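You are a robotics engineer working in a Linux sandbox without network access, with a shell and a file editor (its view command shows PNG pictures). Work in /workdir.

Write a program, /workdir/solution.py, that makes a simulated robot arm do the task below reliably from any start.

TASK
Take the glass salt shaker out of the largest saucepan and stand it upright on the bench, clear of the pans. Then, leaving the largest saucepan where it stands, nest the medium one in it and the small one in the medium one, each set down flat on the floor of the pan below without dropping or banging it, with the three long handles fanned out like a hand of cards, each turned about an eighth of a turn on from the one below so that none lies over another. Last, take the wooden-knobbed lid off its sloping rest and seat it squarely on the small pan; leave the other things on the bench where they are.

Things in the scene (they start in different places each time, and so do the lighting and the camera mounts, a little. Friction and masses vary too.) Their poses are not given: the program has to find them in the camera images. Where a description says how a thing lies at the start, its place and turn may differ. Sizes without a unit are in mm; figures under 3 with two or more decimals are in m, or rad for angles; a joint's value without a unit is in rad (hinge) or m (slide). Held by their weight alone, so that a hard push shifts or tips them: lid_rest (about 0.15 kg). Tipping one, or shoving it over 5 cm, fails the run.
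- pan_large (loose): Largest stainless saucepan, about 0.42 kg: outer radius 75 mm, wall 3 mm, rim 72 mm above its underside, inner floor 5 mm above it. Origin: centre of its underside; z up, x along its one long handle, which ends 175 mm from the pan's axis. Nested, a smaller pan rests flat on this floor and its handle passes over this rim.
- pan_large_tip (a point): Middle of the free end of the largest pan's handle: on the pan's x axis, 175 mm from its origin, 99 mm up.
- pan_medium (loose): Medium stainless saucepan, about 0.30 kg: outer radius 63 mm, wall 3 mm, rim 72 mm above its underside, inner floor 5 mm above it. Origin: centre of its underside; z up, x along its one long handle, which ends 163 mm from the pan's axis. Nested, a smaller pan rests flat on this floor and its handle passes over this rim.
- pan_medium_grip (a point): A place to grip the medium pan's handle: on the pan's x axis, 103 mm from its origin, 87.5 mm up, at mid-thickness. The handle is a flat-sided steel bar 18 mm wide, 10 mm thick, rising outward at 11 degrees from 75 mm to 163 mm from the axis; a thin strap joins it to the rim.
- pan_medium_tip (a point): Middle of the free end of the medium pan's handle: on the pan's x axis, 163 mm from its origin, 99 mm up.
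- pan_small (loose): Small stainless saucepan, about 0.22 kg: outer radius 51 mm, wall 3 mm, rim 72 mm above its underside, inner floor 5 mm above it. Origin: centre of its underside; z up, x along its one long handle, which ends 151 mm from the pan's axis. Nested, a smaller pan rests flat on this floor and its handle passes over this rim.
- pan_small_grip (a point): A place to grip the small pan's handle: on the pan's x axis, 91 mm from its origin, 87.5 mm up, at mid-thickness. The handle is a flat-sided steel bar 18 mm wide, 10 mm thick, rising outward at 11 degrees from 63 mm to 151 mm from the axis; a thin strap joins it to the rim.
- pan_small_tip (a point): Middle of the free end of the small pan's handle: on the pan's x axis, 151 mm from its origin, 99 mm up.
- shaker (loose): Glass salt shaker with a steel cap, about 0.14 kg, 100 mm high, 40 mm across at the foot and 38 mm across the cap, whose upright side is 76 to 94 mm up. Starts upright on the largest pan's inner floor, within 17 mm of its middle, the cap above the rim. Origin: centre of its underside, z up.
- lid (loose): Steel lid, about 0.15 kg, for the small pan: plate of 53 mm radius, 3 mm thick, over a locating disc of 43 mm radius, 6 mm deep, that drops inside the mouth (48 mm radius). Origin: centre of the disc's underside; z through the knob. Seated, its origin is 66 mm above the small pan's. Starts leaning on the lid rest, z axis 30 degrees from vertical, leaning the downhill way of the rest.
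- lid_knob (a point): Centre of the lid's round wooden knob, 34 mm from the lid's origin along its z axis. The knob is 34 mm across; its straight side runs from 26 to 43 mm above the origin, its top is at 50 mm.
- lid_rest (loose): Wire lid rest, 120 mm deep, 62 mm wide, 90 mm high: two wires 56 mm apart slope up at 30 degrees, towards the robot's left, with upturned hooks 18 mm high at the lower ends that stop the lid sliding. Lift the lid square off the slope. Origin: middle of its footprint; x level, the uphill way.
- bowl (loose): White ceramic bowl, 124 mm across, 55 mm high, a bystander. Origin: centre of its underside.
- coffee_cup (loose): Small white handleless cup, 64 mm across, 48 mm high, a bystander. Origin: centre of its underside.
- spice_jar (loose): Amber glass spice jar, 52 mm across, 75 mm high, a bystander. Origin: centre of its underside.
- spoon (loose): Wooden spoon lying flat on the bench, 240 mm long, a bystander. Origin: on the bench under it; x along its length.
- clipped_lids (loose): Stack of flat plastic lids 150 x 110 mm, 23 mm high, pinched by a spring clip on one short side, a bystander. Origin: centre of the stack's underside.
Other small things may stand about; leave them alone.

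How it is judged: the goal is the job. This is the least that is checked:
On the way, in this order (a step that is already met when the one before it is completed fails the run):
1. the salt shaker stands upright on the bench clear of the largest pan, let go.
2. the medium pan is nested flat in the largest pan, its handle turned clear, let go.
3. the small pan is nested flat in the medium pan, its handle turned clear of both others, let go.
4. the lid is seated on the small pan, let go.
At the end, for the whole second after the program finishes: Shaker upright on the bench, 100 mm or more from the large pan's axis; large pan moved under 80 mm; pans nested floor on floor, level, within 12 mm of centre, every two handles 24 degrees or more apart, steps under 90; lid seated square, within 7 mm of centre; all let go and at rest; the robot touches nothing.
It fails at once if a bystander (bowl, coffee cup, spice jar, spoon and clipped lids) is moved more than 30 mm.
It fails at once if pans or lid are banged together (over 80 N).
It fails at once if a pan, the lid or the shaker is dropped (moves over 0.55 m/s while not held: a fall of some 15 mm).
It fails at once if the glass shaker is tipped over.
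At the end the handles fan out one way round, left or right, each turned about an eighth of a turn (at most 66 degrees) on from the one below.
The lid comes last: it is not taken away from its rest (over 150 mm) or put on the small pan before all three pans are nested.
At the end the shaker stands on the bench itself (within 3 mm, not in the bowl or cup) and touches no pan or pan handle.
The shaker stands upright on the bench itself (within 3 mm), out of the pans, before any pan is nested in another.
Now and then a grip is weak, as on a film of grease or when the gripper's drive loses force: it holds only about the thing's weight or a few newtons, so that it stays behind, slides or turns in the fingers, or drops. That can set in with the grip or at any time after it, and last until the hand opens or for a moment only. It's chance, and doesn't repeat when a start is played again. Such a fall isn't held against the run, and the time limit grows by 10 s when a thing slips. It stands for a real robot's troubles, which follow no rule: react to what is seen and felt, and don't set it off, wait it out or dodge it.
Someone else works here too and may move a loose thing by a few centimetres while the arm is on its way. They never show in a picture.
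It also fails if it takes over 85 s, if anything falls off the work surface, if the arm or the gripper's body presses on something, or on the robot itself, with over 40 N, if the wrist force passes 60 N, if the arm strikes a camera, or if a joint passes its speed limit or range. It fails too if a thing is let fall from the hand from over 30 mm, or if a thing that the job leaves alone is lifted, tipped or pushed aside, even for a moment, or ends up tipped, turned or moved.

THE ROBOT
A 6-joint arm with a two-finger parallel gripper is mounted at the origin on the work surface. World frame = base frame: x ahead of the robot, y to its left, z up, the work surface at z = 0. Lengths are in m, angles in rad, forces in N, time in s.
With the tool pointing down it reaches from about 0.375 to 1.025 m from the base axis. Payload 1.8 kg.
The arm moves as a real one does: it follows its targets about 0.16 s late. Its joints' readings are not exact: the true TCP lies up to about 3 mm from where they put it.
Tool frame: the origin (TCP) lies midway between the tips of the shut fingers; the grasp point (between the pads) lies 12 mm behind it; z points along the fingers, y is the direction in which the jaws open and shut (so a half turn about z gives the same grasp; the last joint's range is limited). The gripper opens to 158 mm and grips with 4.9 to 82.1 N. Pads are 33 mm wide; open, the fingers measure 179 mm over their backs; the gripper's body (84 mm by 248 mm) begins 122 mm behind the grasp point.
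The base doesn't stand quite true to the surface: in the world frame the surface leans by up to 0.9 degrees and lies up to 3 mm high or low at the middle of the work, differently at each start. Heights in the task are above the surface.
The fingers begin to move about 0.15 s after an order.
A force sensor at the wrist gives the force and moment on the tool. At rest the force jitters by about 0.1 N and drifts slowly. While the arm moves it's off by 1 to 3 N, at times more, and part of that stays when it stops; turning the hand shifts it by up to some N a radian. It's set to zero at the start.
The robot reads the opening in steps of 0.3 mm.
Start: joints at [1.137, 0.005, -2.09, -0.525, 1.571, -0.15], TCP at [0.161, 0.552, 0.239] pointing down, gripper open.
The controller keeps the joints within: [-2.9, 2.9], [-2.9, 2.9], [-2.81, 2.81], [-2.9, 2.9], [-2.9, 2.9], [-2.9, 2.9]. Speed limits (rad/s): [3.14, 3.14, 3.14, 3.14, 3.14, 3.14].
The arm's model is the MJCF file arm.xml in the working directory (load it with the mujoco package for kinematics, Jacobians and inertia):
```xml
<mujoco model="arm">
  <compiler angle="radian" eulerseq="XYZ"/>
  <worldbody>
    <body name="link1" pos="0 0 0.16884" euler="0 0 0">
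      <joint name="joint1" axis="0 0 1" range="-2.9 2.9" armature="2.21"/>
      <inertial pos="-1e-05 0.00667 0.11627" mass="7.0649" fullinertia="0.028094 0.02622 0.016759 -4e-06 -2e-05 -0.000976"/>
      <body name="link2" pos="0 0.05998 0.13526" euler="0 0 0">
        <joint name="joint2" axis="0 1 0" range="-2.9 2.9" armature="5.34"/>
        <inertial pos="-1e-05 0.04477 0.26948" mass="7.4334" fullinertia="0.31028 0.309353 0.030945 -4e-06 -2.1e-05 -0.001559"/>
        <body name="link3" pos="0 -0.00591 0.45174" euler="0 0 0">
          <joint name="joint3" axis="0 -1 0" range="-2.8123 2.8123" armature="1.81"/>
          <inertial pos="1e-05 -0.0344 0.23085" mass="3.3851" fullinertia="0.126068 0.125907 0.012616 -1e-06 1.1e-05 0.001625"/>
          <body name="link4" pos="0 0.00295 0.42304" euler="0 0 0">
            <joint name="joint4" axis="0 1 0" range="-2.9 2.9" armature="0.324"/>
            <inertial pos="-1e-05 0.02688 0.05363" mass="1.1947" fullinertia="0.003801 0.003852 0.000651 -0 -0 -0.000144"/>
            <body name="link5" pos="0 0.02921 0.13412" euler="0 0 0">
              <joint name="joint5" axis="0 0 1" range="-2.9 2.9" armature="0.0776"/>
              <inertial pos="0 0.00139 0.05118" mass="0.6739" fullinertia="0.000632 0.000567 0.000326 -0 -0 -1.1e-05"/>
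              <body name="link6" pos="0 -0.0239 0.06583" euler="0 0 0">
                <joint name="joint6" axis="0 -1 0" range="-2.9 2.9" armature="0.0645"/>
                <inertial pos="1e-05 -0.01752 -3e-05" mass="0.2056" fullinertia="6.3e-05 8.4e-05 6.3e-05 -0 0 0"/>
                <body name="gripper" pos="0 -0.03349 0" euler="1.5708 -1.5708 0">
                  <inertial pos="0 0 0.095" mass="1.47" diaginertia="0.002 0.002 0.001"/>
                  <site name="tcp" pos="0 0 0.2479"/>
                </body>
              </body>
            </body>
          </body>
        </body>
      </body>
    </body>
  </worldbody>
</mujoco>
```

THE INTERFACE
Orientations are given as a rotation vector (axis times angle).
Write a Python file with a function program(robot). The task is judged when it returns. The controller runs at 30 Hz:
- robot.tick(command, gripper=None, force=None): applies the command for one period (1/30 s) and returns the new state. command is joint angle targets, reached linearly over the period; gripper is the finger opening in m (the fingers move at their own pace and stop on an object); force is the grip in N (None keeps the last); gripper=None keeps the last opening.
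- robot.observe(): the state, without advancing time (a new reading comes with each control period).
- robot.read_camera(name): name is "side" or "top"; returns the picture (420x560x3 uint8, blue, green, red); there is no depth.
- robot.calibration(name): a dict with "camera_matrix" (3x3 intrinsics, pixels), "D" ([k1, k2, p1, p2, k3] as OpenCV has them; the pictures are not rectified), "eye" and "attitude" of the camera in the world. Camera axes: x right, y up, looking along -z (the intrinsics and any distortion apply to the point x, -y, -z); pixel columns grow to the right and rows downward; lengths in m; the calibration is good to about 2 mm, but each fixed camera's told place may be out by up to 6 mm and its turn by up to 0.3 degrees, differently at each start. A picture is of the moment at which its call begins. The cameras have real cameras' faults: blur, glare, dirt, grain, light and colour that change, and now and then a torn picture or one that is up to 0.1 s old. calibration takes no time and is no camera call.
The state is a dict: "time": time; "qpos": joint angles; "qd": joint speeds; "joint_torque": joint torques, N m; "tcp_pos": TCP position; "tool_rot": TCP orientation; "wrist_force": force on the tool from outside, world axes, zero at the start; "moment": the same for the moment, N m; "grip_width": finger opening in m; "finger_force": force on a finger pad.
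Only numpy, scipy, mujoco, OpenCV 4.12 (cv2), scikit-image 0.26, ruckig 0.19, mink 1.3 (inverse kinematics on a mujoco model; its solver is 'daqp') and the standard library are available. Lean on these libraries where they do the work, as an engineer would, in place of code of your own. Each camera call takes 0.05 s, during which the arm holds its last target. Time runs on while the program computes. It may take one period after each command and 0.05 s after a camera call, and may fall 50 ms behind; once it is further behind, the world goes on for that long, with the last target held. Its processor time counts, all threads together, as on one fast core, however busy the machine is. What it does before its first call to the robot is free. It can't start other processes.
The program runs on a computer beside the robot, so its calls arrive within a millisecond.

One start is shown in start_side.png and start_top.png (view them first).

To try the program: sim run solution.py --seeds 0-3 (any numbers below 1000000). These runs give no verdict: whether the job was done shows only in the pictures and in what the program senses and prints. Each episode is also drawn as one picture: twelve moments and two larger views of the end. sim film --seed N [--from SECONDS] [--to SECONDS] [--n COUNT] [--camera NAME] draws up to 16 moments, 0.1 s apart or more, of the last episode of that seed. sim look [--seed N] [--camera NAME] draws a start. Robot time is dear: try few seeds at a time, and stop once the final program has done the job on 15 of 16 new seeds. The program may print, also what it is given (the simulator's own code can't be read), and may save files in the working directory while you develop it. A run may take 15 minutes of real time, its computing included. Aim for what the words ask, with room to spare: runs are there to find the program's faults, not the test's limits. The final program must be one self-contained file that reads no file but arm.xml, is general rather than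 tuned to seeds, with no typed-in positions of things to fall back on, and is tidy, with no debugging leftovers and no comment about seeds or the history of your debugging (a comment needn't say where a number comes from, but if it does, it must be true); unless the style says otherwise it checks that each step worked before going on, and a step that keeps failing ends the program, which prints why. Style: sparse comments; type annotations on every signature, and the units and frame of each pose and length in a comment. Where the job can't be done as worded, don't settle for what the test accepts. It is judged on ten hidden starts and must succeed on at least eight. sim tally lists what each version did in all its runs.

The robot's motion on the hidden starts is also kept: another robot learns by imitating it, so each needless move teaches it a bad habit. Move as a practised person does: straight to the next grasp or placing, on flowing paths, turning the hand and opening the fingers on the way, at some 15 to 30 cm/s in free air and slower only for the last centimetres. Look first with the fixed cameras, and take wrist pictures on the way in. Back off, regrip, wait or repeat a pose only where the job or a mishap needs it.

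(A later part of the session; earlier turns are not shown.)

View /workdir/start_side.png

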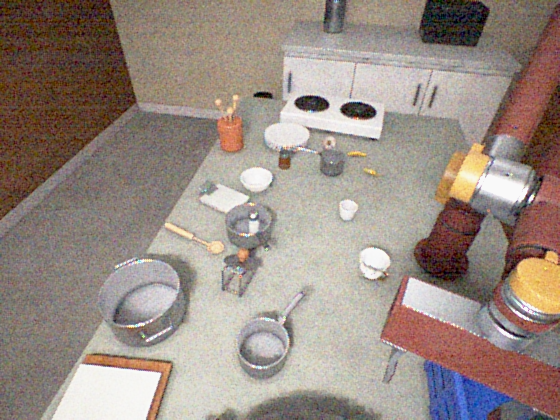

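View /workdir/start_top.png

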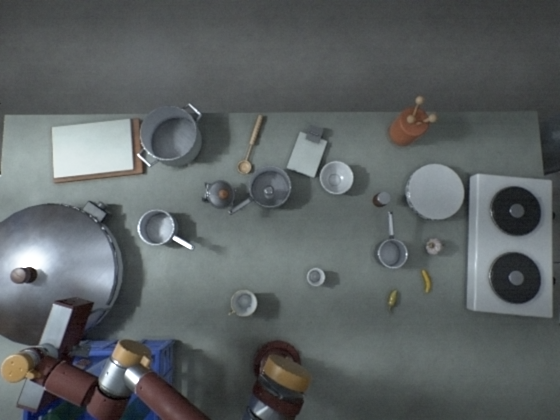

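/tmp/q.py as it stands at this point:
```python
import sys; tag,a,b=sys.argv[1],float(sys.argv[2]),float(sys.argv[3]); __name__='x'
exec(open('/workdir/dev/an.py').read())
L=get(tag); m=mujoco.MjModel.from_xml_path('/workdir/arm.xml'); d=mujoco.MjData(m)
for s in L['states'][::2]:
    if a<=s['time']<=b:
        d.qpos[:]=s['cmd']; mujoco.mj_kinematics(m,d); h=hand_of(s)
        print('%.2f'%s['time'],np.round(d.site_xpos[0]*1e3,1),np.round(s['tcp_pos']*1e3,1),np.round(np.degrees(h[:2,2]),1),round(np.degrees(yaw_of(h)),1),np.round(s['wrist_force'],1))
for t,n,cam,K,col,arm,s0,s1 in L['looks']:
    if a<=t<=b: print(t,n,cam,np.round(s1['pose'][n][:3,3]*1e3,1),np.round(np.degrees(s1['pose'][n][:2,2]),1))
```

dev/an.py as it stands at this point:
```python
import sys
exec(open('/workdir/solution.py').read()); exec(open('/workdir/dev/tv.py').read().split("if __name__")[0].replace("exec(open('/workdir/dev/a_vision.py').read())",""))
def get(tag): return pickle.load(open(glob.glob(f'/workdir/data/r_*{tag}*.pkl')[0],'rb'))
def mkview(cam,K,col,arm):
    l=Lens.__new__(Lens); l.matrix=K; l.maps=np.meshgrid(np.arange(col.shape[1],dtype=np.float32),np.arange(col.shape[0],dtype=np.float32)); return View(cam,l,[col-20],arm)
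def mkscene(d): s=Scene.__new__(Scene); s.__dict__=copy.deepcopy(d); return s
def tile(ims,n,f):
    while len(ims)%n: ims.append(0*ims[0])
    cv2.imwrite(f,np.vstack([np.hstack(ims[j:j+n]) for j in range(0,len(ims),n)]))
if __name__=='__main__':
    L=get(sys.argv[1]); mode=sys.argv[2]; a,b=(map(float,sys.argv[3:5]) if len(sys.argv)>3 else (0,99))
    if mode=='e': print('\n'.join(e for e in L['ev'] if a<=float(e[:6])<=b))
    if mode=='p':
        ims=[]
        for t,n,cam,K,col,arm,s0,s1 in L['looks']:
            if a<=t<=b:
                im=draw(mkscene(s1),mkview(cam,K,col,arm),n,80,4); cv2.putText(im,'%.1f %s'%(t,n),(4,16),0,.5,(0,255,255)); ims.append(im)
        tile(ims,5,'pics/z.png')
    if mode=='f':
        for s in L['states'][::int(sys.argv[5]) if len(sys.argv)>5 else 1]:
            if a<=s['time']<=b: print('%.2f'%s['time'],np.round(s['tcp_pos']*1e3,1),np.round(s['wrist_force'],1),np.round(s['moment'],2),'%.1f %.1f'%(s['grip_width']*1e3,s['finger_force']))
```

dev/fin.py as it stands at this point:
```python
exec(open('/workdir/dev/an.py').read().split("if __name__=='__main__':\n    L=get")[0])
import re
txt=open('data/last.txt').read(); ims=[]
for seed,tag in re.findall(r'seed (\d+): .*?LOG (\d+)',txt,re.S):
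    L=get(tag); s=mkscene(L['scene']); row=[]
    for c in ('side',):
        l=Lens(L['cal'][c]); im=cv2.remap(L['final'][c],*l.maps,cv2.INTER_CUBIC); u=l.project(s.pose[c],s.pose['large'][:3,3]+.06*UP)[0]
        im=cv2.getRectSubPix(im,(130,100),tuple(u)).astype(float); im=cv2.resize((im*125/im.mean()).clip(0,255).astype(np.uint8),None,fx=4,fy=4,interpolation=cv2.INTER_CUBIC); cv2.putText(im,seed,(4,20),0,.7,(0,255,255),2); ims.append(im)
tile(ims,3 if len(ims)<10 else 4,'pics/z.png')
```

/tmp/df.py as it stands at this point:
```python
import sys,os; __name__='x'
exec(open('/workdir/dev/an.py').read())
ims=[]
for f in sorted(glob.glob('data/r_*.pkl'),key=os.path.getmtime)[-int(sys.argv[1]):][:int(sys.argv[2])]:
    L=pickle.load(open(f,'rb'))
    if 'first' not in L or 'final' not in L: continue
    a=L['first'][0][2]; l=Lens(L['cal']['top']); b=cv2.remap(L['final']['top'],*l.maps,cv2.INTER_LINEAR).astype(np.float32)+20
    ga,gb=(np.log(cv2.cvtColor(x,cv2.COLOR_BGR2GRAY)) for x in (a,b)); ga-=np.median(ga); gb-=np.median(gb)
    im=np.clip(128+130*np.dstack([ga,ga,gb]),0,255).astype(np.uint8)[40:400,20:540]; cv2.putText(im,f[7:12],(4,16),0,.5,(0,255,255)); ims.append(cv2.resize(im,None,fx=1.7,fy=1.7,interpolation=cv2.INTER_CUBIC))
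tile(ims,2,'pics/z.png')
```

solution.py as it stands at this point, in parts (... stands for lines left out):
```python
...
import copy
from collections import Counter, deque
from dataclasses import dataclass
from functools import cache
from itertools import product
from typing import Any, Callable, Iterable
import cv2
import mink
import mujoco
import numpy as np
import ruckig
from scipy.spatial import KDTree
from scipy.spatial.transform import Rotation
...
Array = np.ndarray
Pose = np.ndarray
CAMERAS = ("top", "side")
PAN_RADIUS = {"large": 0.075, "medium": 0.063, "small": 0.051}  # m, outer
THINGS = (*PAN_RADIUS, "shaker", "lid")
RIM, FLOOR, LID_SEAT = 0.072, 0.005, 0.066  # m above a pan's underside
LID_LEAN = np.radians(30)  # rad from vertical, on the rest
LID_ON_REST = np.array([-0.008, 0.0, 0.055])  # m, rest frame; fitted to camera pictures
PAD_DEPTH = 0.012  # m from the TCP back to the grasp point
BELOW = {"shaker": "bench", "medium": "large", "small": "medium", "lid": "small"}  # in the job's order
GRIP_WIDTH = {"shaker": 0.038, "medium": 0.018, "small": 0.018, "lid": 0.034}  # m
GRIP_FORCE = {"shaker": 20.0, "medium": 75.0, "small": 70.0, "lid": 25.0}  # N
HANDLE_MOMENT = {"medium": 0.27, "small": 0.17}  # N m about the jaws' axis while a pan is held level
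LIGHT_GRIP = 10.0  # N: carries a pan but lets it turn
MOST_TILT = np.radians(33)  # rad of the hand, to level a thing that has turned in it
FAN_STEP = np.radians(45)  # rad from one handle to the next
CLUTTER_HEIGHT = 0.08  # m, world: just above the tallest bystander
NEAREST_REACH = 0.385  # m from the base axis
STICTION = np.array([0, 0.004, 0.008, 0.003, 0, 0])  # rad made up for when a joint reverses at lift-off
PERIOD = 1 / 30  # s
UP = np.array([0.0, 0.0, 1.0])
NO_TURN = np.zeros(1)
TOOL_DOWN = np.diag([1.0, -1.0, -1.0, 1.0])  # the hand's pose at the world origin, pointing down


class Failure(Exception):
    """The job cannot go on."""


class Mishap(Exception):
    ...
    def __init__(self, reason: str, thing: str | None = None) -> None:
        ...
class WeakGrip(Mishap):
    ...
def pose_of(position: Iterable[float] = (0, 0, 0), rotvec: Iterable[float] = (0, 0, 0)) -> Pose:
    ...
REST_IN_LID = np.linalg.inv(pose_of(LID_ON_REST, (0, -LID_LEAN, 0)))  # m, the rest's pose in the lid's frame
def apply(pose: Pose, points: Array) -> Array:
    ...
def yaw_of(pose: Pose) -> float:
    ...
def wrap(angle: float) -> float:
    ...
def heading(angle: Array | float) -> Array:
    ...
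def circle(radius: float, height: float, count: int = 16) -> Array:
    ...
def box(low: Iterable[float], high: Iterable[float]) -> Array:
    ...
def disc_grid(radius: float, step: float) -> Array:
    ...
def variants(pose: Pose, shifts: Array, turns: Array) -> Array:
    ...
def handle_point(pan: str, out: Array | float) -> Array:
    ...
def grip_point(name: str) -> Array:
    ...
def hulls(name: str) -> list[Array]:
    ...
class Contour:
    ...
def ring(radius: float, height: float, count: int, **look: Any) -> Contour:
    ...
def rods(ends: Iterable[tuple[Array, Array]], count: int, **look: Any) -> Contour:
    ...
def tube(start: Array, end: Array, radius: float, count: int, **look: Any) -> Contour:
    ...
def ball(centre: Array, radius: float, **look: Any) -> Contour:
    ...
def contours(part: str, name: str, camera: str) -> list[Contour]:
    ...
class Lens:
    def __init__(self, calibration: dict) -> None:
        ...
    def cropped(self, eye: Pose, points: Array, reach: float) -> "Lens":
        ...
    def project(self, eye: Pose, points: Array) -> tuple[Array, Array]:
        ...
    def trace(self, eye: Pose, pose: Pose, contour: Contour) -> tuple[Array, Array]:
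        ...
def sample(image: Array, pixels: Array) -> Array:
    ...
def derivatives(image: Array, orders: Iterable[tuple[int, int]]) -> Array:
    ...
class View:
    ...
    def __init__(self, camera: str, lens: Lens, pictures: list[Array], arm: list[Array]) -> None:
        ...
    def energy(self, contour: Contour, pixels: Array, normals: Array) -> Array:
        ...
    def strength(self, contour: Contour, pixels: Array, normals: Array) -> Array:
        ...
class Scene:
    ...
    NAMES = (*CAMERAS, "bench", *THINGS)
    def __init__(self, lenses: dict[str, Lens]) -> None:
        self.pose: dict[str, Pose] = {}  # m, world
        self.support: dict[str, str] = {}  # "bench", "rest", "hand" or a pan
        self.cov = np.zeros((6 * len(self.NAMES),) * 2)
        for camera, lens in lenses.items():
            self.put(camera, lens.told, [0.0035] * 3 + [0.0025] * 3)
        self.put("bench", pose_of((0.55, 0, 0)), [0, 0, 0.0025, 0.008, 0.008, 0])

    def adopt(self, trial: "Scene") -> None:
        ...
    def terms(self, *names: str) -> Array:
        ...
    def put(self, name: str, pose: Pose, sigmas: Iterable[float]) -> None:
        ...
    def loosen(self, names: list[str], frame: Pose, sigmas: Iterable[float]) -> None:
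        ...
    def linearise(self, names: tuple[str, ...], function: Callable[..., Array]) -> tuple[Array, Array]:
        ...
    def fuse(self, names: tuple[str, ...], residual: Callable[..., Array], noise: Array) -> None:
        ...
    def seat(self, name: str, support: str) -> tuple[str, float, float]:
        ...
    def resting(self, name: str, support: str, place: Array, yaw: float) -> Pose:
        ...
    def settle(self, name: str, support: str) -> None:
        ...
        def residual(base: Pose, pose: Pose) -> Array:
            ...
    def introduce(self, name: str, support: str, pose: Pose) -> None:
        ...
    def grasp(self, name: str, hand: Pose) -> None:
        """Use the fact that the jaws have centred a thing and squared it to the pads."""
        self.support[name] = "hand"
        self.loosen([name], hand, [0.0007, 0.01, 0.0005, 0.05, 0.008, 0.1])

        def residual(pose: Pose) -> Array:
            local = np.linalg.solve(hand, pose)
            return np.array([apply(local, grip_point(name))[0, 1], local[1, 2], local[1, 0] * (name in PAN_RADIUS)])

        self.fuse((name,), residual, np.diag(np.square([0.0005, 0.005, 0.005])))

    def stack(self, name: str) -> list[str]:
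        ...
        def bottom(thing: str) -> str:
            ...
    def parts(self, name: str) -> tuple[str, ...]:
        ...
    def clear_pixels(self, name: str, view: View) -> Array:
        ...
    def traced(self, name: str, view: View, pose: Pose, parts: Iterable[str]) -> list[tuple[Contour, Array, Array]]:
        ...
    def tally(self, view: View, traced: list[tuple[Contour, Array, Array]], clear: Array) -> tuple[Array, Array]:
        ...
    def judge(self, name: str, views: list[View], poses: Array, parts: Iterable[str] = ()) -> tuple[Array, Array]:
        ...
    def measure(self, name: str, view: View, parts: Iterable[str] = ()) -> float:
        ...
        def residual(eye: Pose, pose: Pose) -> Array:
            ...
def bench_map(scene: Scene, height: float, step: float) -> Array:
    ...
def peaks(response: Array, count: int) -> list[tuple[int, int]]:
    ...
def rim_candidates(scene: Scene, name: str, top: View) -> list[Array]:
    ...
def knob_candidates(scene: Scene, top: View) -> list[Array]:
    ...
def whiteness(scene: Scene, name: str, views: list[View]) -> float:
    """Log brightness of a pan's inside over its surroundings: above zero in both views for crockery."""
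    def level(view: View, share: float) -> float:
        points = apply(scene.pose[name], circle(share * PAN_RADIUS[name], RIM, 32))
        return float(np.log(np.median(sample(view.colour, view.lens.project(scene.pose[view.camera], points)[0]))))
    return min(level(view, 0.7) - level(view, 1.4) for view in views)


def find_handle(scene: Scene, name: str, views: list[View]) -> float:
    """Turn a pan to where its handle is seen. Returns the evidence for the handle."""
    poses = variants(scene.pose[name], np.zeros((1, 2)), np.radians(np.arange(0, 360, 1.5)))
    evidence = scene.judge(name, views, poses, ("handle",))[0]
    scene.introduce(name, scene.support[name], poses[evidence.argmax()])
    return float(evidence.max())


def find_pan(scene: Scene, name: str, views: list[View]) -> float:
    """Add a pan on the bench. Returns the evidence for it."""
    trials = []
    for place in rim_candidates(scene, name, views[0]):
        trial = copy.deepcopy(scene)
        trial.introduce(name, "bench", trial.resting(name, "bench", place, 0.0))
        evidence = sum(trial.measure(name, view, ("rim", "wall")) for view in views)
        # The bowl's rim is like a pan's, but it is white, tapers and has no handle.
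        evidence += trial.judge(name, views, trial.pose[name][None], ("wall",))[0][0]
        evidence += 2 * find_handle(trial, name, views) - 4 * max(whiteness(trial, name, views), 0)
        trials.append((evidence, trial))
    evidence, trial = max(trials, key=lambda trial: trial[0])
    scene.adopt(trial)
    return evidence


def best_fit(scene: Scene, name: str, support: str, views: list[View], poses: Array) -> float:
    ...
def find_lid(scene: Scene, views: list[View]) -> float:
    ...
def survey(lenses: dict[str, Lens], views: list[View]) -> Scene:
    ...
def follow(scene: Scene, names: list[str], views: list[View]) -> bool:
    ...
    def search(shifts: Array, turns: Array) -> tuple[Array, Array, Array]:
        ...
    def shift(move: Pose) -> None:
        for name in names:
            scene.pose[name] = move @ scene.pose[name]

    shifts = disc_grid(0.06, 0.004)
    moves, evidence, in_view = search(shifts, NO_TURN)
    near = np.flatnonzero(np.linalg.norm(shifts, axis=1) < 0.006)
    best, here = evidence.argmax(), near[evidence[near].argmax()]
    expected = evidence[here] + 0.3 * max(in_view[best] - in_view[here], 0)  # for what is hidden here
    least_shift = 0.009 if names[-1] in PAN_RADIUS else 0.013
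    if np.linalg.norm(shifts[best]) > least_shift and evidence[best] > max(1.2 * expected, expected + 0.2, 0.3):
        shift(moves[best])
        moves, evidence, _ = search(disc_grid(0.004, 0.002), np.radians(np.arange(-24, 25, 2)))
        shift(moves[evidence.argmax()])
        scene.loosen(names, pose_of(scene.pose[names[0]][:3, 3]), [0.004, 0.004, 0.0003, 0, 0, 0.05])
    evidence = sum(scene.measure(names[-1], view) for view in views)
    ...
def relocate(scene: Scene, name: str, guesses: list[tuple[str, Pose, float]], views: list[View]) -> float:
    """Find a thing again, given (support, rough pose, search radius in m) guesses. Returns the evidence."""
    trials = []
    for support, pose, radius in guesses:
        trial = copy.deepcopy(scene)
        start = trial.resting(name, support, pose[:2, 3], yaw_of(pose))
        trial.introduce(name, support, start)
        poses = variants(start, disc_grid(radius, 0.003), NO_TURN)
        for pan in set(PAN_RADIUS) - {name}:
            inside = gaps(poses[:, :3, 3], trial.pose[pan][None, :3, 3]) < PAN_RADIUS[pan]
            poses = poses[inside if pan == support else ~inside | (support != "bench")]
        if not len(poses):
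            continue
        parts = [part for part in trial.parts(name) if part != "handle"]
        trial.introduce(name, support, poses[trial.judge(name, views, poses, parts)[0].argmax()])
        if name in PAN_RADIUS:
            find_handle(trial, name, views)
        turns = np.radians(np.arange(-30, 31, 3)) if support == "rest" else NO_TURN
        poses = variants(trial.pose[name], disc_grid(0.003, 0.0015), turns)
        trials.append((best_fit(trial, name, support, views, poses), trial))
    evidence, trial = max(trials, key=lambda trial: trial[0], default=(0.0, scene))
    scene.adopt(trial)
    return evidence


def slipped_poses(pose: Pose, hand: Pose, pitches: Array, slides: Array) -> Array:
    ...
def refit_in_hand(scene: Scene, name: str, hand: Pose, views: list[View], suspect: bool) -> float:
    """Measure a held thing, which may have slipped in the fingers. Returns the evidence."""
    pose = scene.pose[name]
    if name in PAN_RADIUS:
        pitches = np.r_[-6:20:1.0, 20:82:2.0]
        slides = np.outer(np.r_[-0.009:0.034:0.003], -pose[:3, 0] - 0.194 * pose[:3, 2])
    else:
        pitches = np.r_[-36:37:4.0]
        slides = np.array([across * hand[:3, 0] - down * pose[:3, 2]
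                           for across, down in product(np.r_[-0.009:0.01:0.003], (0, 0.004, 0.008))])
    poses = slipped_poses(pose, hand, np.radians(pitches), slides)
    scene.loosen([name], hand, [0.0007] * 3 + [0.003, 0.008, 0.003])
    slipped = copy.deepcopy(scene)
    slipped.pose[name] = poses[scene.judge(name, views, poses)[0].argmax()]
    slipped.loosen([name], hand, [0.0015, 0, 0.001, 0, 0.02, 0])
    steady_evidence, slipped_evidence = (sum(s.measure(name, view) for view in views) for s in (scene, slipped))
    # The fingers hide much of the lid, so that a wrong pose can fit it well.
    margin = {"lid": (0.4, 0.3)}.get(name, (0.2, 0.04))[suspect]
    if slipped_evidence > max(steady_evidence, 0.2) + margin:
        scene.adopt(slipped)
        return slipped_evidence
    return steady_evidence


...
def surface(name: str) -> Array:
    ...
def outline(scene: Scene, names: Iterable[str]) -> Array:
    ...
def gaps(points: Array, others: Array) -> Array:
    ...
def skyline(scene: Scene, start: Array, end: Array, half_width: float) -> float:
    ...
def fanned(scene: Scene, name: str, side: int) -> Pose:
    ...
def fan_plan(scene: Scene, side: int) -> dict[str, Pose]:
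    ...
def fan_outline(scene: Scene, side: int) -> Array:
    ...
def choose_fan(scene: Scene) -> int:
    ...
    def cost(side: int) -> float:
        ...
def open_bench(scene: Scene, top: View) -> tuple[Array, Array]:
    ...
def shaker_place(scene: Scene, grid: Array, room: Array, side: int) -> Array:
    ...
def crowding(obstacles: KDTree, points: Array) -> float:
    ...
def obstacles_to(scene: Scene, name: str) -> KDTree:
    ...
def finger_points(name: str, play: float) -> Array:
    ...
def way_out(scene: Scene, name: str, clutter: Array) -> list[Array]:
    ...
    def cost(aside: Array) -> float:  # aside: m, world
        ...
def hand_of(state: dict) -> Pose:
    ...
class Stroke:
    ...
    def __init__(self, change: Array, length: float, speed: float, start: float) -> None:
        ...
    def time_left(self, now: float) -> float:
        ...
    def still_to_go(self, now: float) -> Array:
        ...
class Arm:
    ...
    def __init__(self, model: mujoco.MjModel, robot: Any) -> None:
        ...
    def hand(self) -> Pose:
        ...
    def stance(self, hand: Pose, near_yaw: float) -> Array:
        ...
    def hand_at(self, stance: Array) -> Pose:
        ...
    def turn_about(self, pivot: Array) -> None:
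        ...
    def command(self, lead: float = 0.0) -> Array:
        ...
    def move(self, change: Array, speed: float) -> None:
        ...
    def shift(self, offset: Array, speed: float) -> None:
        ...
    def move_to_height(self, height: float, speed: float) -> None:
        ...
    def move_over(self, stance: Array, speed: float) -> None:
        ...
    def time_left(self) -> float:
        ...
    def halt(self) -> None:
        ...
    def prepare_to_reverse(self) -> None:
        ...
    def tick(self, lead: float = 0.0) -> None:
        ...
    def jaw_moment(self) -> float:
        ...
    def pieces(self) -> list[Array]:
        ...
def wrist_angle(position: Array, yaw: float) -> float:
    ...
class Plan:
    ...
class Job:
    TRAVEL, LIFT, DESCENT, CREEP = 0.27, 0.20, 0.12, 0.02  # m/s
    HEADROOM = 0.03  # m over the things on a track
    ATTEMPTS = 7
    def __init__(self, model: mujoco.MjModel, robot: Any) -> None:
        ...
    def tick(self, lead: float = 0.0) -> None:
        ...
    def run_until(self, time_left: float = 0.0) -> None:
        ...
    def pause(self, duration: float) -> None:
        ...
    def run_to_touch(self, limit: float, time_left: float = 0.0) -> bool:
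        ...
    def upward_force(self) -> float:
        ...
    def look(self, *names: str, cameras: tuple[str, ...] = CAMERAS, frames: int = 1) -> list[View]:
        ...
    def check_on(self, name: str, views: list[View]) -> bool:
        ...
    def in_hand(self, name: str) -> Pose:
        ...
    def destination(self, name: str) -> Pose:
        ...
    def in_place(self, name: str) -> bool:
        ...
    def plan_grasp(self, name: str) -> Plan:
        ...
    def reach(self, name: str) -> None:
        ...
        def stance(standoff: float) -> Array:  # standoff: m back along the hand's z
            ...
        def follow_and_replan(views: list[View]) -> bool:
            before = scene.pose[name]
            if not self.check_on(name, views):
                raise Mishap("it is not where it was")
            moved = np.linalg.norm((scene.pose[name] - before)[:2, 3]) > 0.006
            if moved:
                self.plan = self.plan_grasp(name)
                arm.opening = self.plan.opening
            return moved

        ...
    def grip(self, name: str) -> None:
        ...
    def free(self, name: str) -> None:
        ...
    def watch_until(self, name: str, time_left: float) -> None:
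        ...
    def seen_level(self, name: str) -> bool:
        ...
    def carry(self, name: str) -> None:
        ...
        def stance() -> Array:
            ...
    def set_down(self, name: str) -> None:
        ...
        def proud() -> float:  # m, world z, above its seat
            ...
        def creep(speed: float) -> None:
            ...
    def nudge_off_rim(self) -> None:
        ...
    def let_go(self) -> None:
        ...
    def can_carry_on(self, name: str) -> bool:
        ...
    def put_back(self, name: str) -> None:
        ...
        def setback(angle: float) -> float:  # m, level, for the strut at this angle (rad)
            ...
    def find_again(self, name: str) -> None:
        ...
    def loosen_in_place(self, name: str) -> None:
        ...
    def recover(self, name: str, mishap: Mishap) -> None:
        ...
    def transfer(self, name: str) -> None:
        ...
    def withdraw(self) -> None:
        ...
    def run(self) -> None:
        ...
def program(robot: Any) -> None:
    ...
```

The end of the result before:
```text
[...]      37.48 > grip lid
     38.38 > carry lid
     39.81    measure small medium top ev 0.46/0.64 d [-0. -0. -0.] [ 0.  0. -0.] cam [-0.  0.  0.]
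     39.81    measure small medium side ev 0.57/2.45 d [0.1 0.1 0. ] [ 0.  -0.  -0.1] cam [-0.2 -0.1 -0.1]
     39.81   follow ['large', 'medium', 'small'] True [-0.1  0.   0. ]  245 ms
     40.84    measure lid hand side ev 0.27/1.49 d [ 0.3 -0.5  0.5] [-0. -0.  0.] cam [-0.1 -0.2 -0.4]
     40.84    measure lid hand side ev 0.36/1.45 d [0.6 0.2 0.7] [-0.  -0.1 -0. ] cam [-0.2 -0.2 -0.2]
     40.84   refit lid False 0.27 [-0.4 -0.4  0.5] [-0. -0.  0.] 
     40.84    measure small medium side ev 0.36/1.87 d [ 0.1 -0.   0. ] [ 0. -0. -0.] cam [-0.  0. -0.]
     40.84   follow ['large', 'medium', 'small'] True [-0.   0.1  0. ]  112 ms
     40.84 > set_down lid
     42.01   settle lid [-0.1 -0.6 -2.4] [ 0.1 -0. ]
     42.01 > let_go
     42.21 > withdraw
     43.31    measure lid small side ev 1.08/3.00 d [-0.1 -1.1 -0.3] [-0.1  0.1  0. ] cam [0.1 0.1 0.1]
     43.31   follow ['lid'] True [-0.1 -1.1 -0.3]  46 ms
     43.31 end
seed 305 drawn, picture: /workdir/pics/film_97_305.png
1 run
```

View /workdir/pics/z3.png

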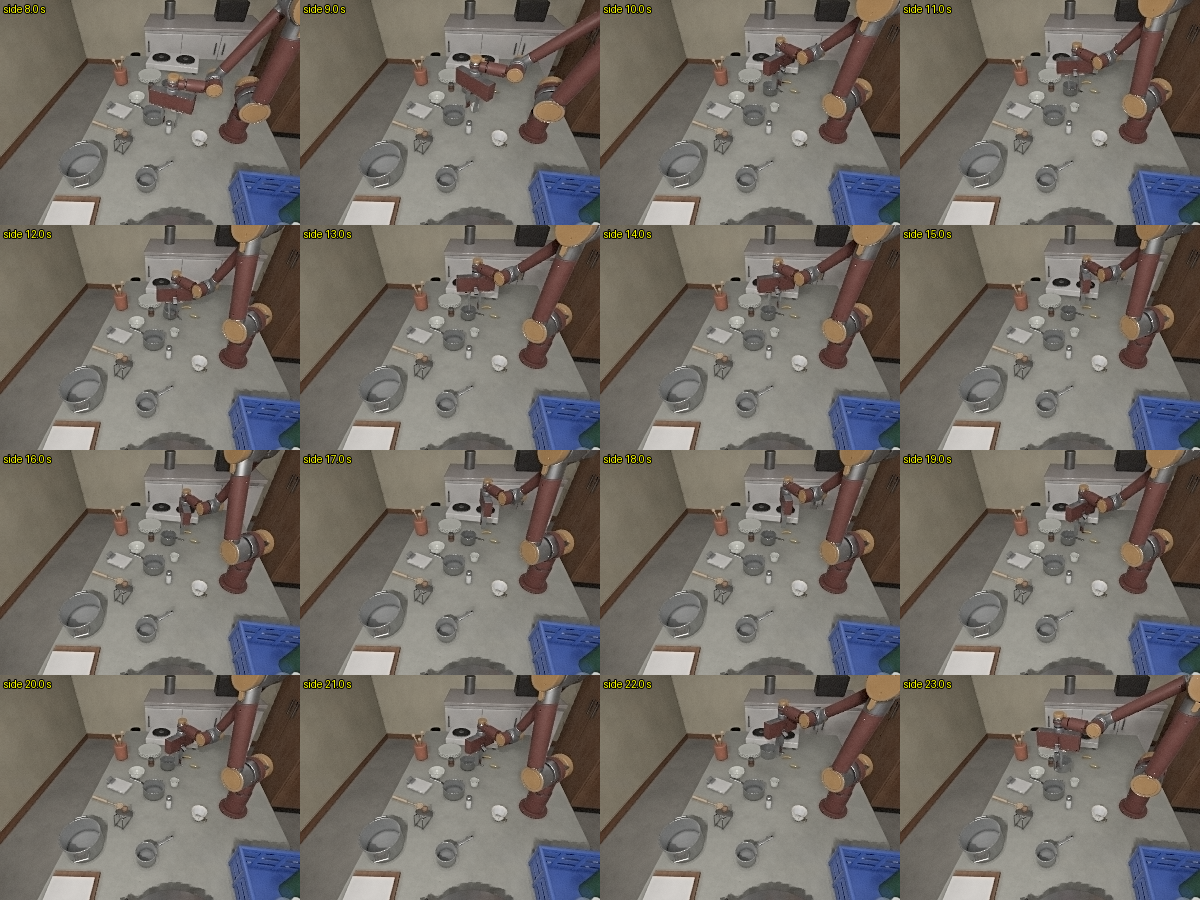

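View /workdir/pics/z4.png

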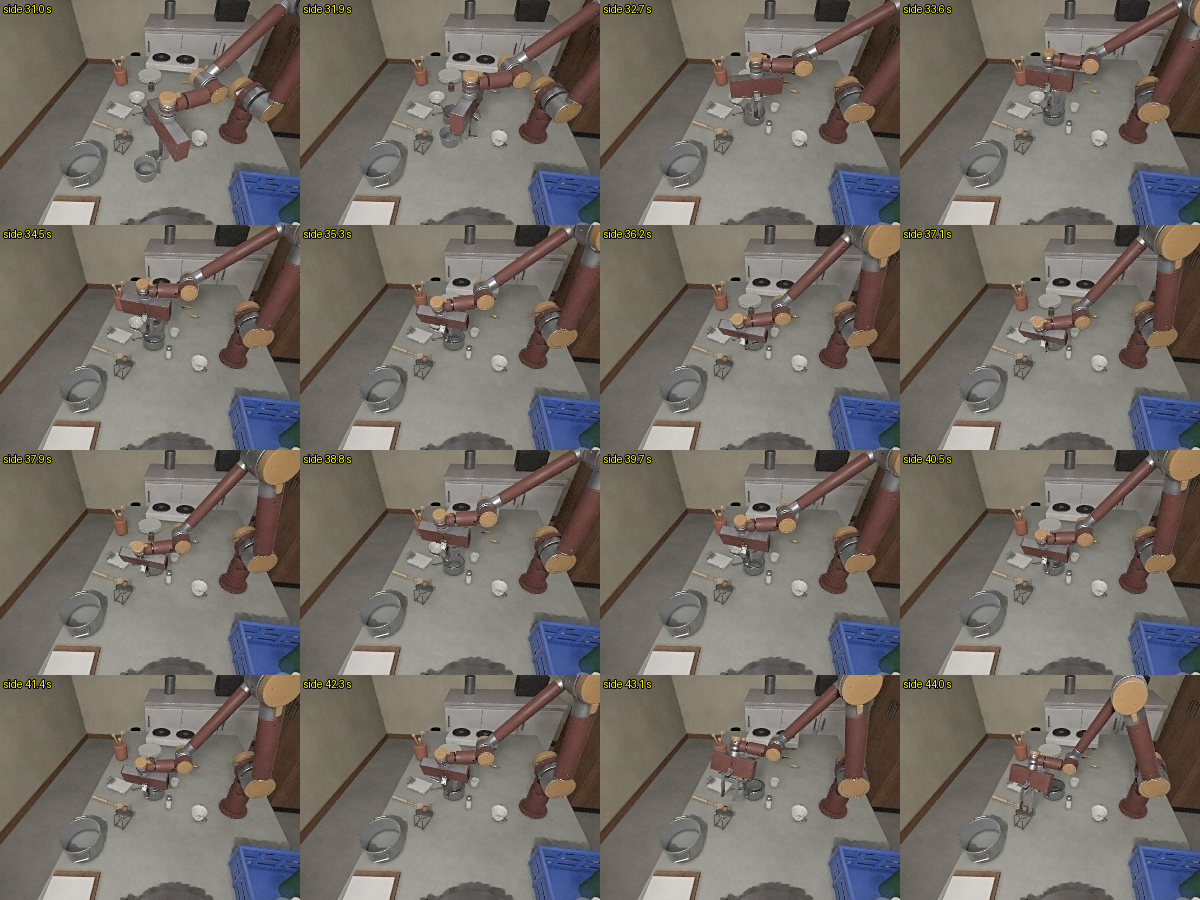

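```bash
cd /workdir && python dev/an.py 482537764976 p 9.97 19; python - <<'E'
import cv2,numpy as np
im=cv2.imread('pics/z4.png'); T=[cv2.resize(im[225*(k//4)+45:225*(k//4)+145,300*(k%4)+100:300*(k%4)+200],None,fx=4,fy=4,interpolation=cv2.INTER_CUBIC) for k in range(1,16)]
cv2.imwrite('pics/z2.png',np.vstack([np.hstack(T[i:i+5]) for i in (0,5,10)]))
E
python dev/an.py 482537764976 e 0 1 | cut -c1-250; python /tmp/q.py 482537764976 9.9 11.3 | tail -22
```

View /workdir/pics/z.png

View /workdir/pics/z2.png

```text
  0.80 surveyed fan 1 {'large': (0.517, -0.07, -10), 'medium': (0.434, -0.425, 125), 'small': (0.5, 0.4, -148), 'shaker': (0.526, -0.072, 0), 'lid': (0.666, 0.176, 72)}
  0.80 > reach shaker
10.18 [ 378.3 -325.5  134.4] [ 378.7 -292.5  133.3] [-0.2  0.7] -40.7 [-1.3 -1.5 -0. ]
10.25 [ 380.2 -328.1  134.4] [ 378.6 -305.4  133.4] [-0.1  0.7] -45.8 [-2.6 -0.8  0.3]
10.32 [ 383.4 -325.8  134.4] [ 378.5 -314.8  133.3] [-0.2  0.7] -50.7 [-1.3 -1.2  0.2]
10.38 [ 387.3 -320.2  134.4] [ 380.  -318.9  133.1] [-0.2  0.7] -55.3 [-1.4 -1.   0.1]
10.45 [ 391.5 -313.2  134.4] [ 381.7 -319.3  133. ] [-0.1  0.8] -59.8 [-0.9  1.3 -0.8]
10.52 [ 395.4 -306.5  134.4] [ 383.7 -316.9  132.8] [-0.2  0.8] -64.2 [-2.4  0.6 -0.3]
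10.58 [ 398.6 -301.   133.7] [ 388.  -311.7  132.9] [-0.1  0.8] -68.0 [-1.4  1.2  0.4]
10.65 [ 400.8 -297.4  131.3] [ 392.2 -307.5  133.3] [-0.1  0.7] -71.6 [-2.4  0.6  2. ]
10.77 [ 402.1 -295.1  121. ] [ 399.  -300.6  133.4] [0.2 0.4] -76.1 [-1.9  1.   1.3]
10.83 [ 402.1 -294.9  113.2] [ 400.9 -298.   130.7] [0.2 0.3] -77.5 [-1.7  2.1  1.2]
10.90 [ 402.2 -294.9  105.2] [ 402.3 -297.   125.6] [0.3 0.3] -78.3 [-1.   1.6  1. ]
10.97 [ 402.2 -294.9   97.2] [ 402.2 -296.3  117.9] [0.2 0.3] -78.7 [-1.9  1.5 -0.3]
11.03 [ 402.2 -294.8   89.3] [ 402.1 -295.6  109.6] [0.2 0.4] -78.9 [-2.   2.2  0.2]
11.10 [ 402.2 -294.8   82.4] [ 402.1 -295.6  101.7] [0.2 0.4] -79.0 [-2.2  0.6  0.9]
11.17 [ 402.2 -294.8   77.7] [ 402.2 -295.6   93.8] [0.1 0.4] -79.0 [-0.9  0.5 -0.7]
11.23 [ 402.2 -294.8   75.6] [ 401.9 -295.3   86.6] [0.1 0.5] -79.0 [-0.6  0.9 -0.4]
11.30 [ 402.2 -294.8   75.1] [ 402.9 -296.5   83. ] [0.2 0.2] -79.1 [-2.2  2.6  8.4]
9.95 shaker top [406.8  44.8   2.9] [ 0.  -0.4]
9.95 shaker side [406.8  44.6   2.8] [ 0.  -0.4]
9.9833 medium top [ 420.4 -395.6   -0.9] [-0.1 -0.3]
9.9833 medium side [ 422.2 -395.4   -0.9] [-0.1 -0.3]
10.7333 medium side [ 422.5 -395.    -0.8] [-0.1 -0.3]
```

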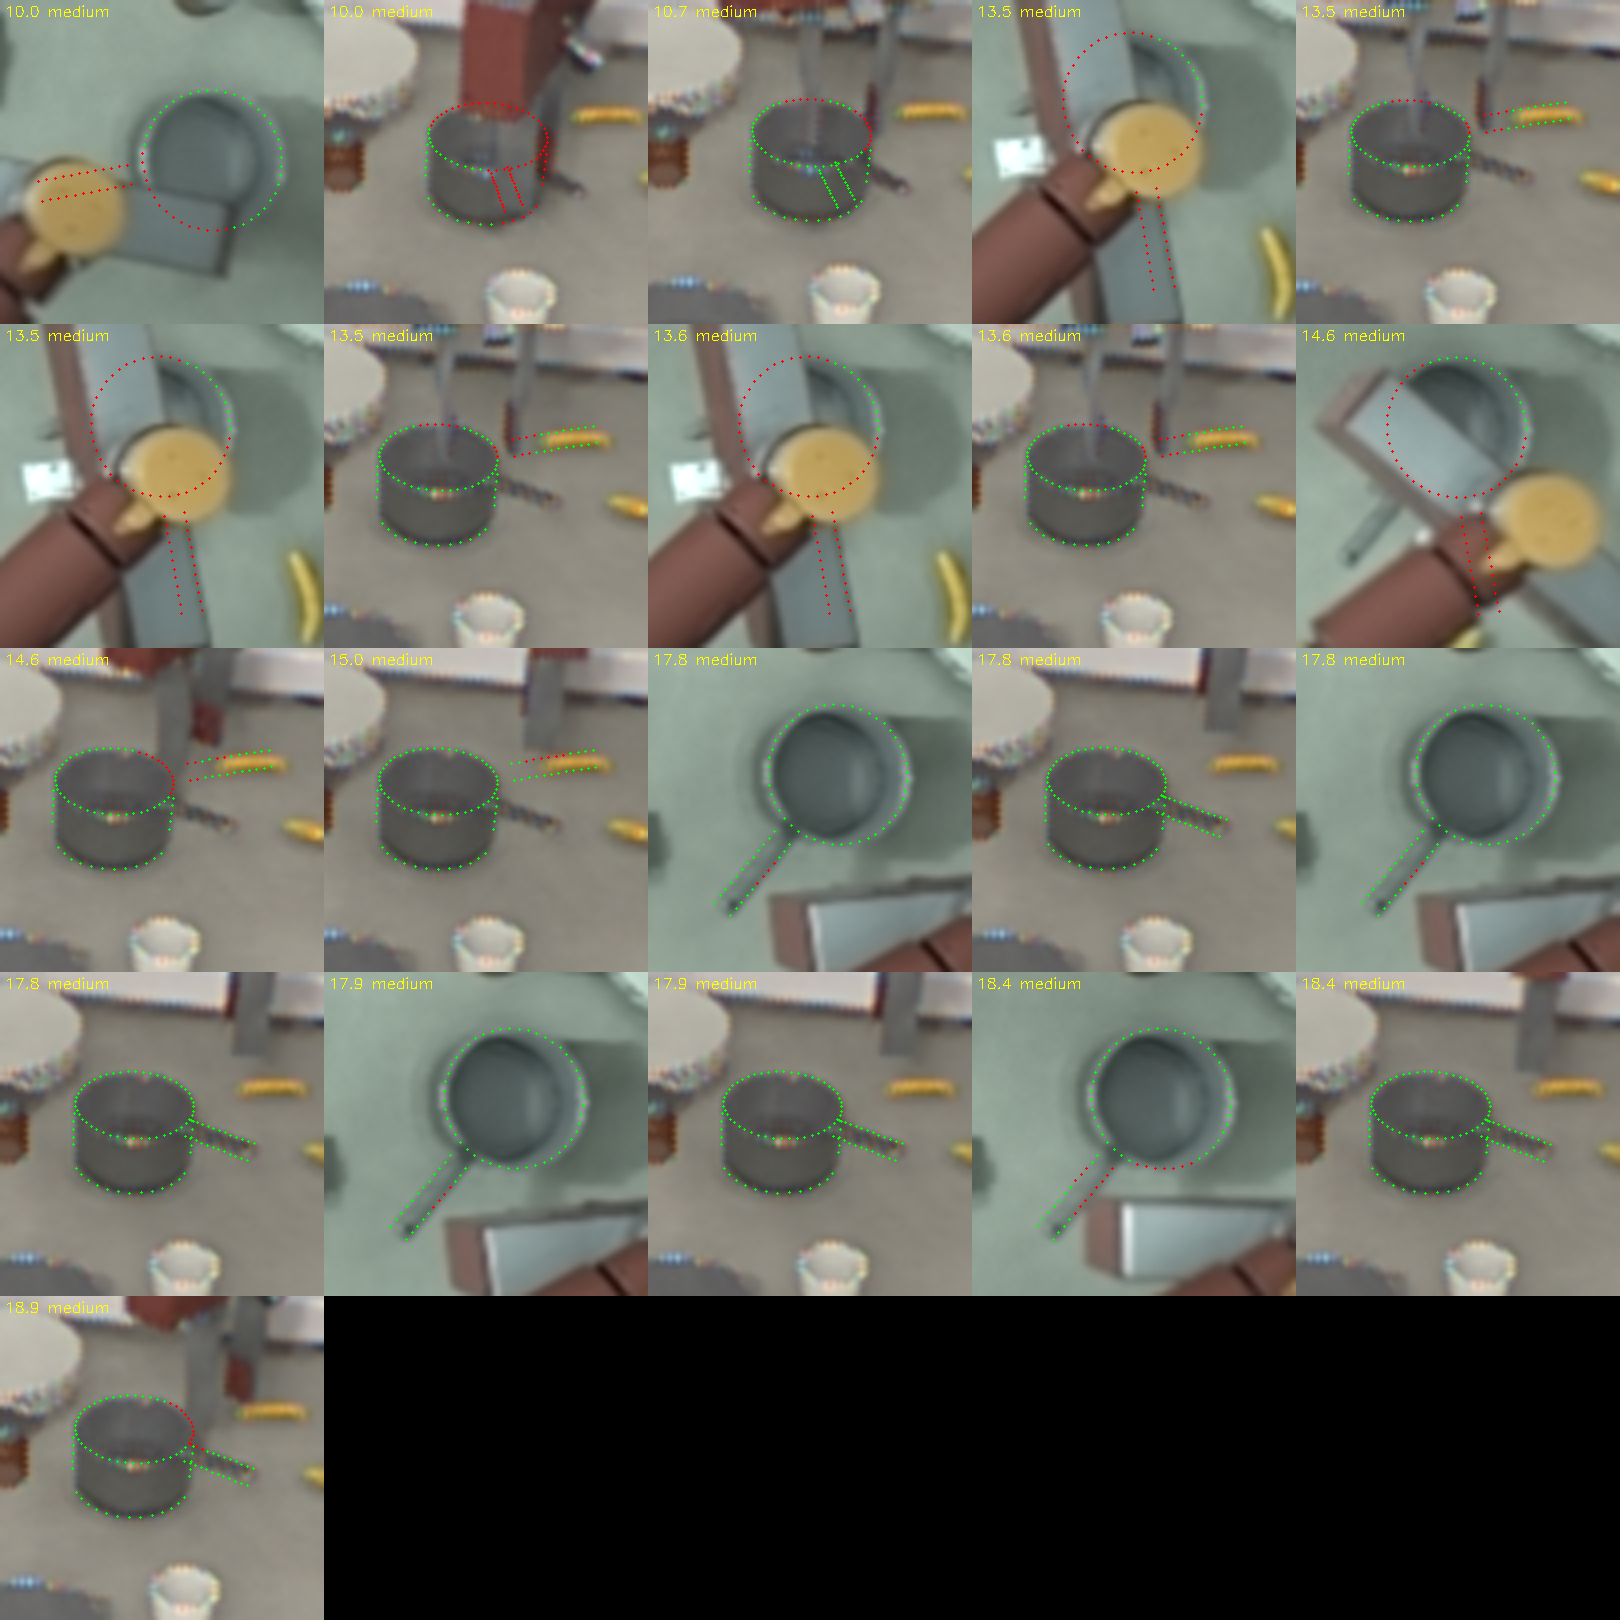

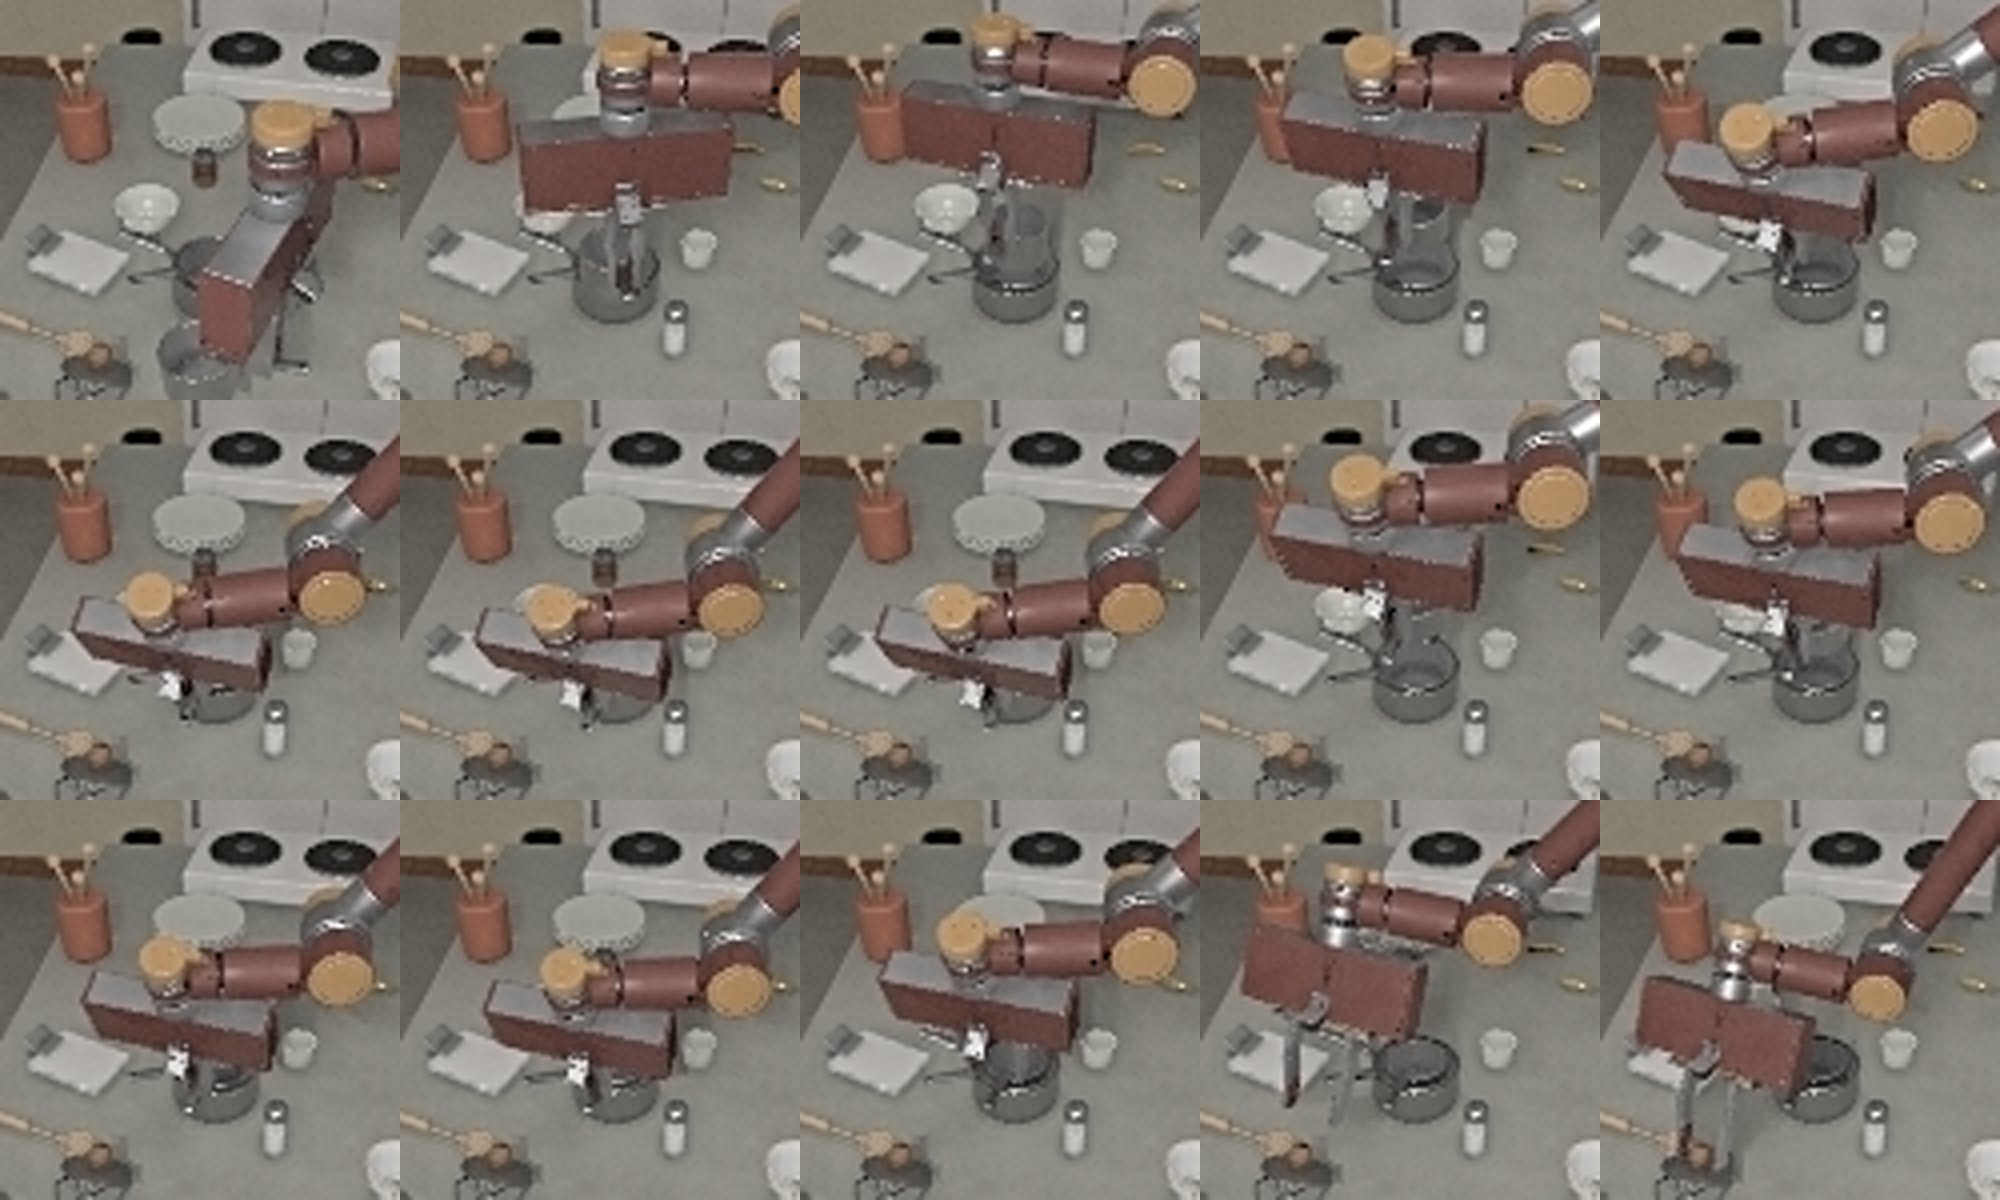

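```bash
cd /workdir && cp solution.py dev/sol_v14.py && python - <<'E'
def sub(s,a,b):
    assert s.count(a)==1,(s.count(a),a); return s.replace(a,b)
p='dev/a_vision.py'; s=open(p).read()
s=sub(s,"""        self.cov = np.zeros((6 * len""","""        self.disturbed: set[str] = set()  # seen to have been moved, and not gripped since
        self.cov = np.zeros((6 * len""")
s=sub(s,"""        self.support[name] = "hand"
""","""        self.support[name] = "hand"
        self.disturbed.discard(name)
""")
s=sub(s,'''def find_handle(scene: Scene, name: str, views: list[View]) -> float:
    """Turn a pan to where its handle is seen. Returns the evidence for the handle."""
    poses = variants(scene.pose[name], np.zeros((1, 2)), np.radians(np.arange(0, 360, 1.5)))
    evidence = scene.judge(name, views, poses, ("handle",))[0]
    scene.introduce(name, scene.support[name], poses[evidence.argmax()])
    return float(evidence.max())
''','''def find_handle(scene: Scene, name: str, views: list[View], turn_cost: float = 0.0) -> float:
    """Turn a pan to where its handle is seen, at some cost per rad. Returns the evidence for the handle."""
    turns = np.radians(np.arange(-180, 180, 1.5))
    poses = variants(scene.pose[name], NO_SHIFT, turns)
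    evidence = scene.judge(name, views, poses, ("handle",))[0] - turn_cost * np.minimum(abs(turns), 1)
    scene.introduce(name, scene.support[name], poses[evidence.argmax()])
    return float(evidence.max())
''')
s=sub(s,"NO_TURN = np.zeros(1)\n","NO_SHIFT, NO_TURN = np.zeros((1, 2)), np.zeros(1)\n")
s=sub(s,"""        moves, evidence, _ = search(disc_grid(0.004, 0.002), np.radians(np.arange(-24, 25, 2)))
        shift(moves[evidence.argmax()])
        scene.loosen(names, pose_of(scene.pose[names[0]][:3, 3]), [0.004, 0.004, 0.0003, 0, 0, 0.05])
""","""        moves, evidence, _ = search(disc_grid(0.004, 0.002), NO_TURN)
        shift(moves[evidence.argmax()])
        scene.loosen(names, pose_of(scene.pose[names[0]][:3, 3]), [0.004, 0.004, 0.0003, 0, 0, 0])
        scene.disturbed.update(names)
    if scene.disturbed.issuperset(names):
        # It may have been turned too, which shows only while its handle is not hidden.
        turns = np.radians(np.arange(-24, 25, 1.5))
        moves, evidence, _ = search(NO_SHIFT, turns)
        shift(moves[np.argmax(evidence - 0.2 * np.tanh(abs(turns) / 0.3))])
        scene.loosen(names, pose_of(scene.pose[names[0]][:3, 3]), [0.001, 0.001, 0, 0, 0, 0.03])
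""")
s=sub(s,"            find_handle(trial, name, views)\n        turns","            find_handle(trial, name, views, turn_cost=0.5)\n        turns")
s=sub(s,"""    slipped.pose[name] = poses[scene.judge(name, views, poses)[0].argmax()]
""","""    slide_cost = np.tile(8 * np.linalg.norm(slides, axis=1), len(pitches))
    slipped.pose[name] = poses[np.argmax(scene.judge(name, views, poses)[0] - slide_cost)]
""")
open(p,'w').write(s)
p='dev/c_job.py'; s=open(p).read()
s=sub(s,"""            before = scene.pose[name]
            if not self.check_on""","""            before = stance(0.0)
            if not self.check_on""")
s=sub(s,"np.linalg.norm((scene.pose[name] - before)[:2, 3]) > 0.006","np.linalg.norm((stance(0.0) - before)[:2]) > 0.006")
open(p,'w').write(s)
E
cat dev/a_vision.py dev/b_motion.py dev/c_job.py > solution.py
cat > /tmp/q6.py <<'E'
import sys,os; __name__='x'
exec(open('/workdir/dev/an.py').read())
np.set_printoptions(linewidth=200,suppress=True,precision=2)
# replay of every seen helper move
for f in sorted(glob.glob('data/r_*.pkl'),key=os.path.getmtime):
    L=pickle.load(open(f,'rb')); mv=[float(e[:6]) for e in L['ev'] if 'MOVED' in e and "['medium']" in e]
    if not mv: continue
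    tg=[float(e[:6]) for e in L['ev'] if '> grip medium' in e and float(e[:6])>mv[0]]
    lk=[x for x in L['looks'] if x[1]=='medium' and mv[0]-.1<x[0]<tg[0]]
    prev=[x for x in L['looks'] if x[0]<mv[0]-.5 and 'medium' in x[7]['pose']][-1]
    s=mkscene(lk[0][6]); s.disturbed=set(); s.pose['medium']=prev[7]['pose']['medium']; s.cov=prev[7]['cov'].copy(); y0=yaw_of(s.pose['medium'])
    true=[x for x in L['looks'] if x[1]=='medium' and x[7]['support']['medium']=='hand'][0][7]['pose']['medium']
    out=[]; i=0
    while i<len(lk):
        g=lk[i:i+2] if lk[i][2]=='top' else lk[i:i+1]; i+=len(g); V=[mkview(*x[2:6]) for x in g]
        follow(s,['medium'],V); out.append('yaw err %.1f grip err %.1f'%(np.degrees(wrap(yaw_of(s.pose['medium'])-yaw_of(true))),1e3*np.linalg.norm((apply(s.pose['medium'],grip_point('medium'))-apply(true,grip_point('medium')))[0,:2])))
    print(f[7:12],'true turn %.1f'%np.degrees(wrap(yaw_of(true)-y0)),out)
L=get('482537764976'); lk=[x for x in L['looks'] if 13.5<x[0]<13.55][:2]; V=[mkview(*x[2:6]) for x in lk]; s=mkscene(lk[0][6]); P=s.pose['medium']
T=np.radians(np.arange(-90,30,3)); print(np.c_[np.degrees(T+yaw_of(P))%360,s.judge('medium',V,variants(P,NO_SHIFT,T),('handle',))[0]].T)
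E
OPENBLAS_NUM_THREADS=1 python /tmp/q6.py
```

```text
Traceback (most recent call last):
  File "/tmp/q6.py", line 9, in <module>
    lk=[x for x in L['looks'] if x[1]=='medium' and mv[0]-.1<x[0]<tg[0]]
                                                                  ~~^^^
IndexError: list index out of range
```

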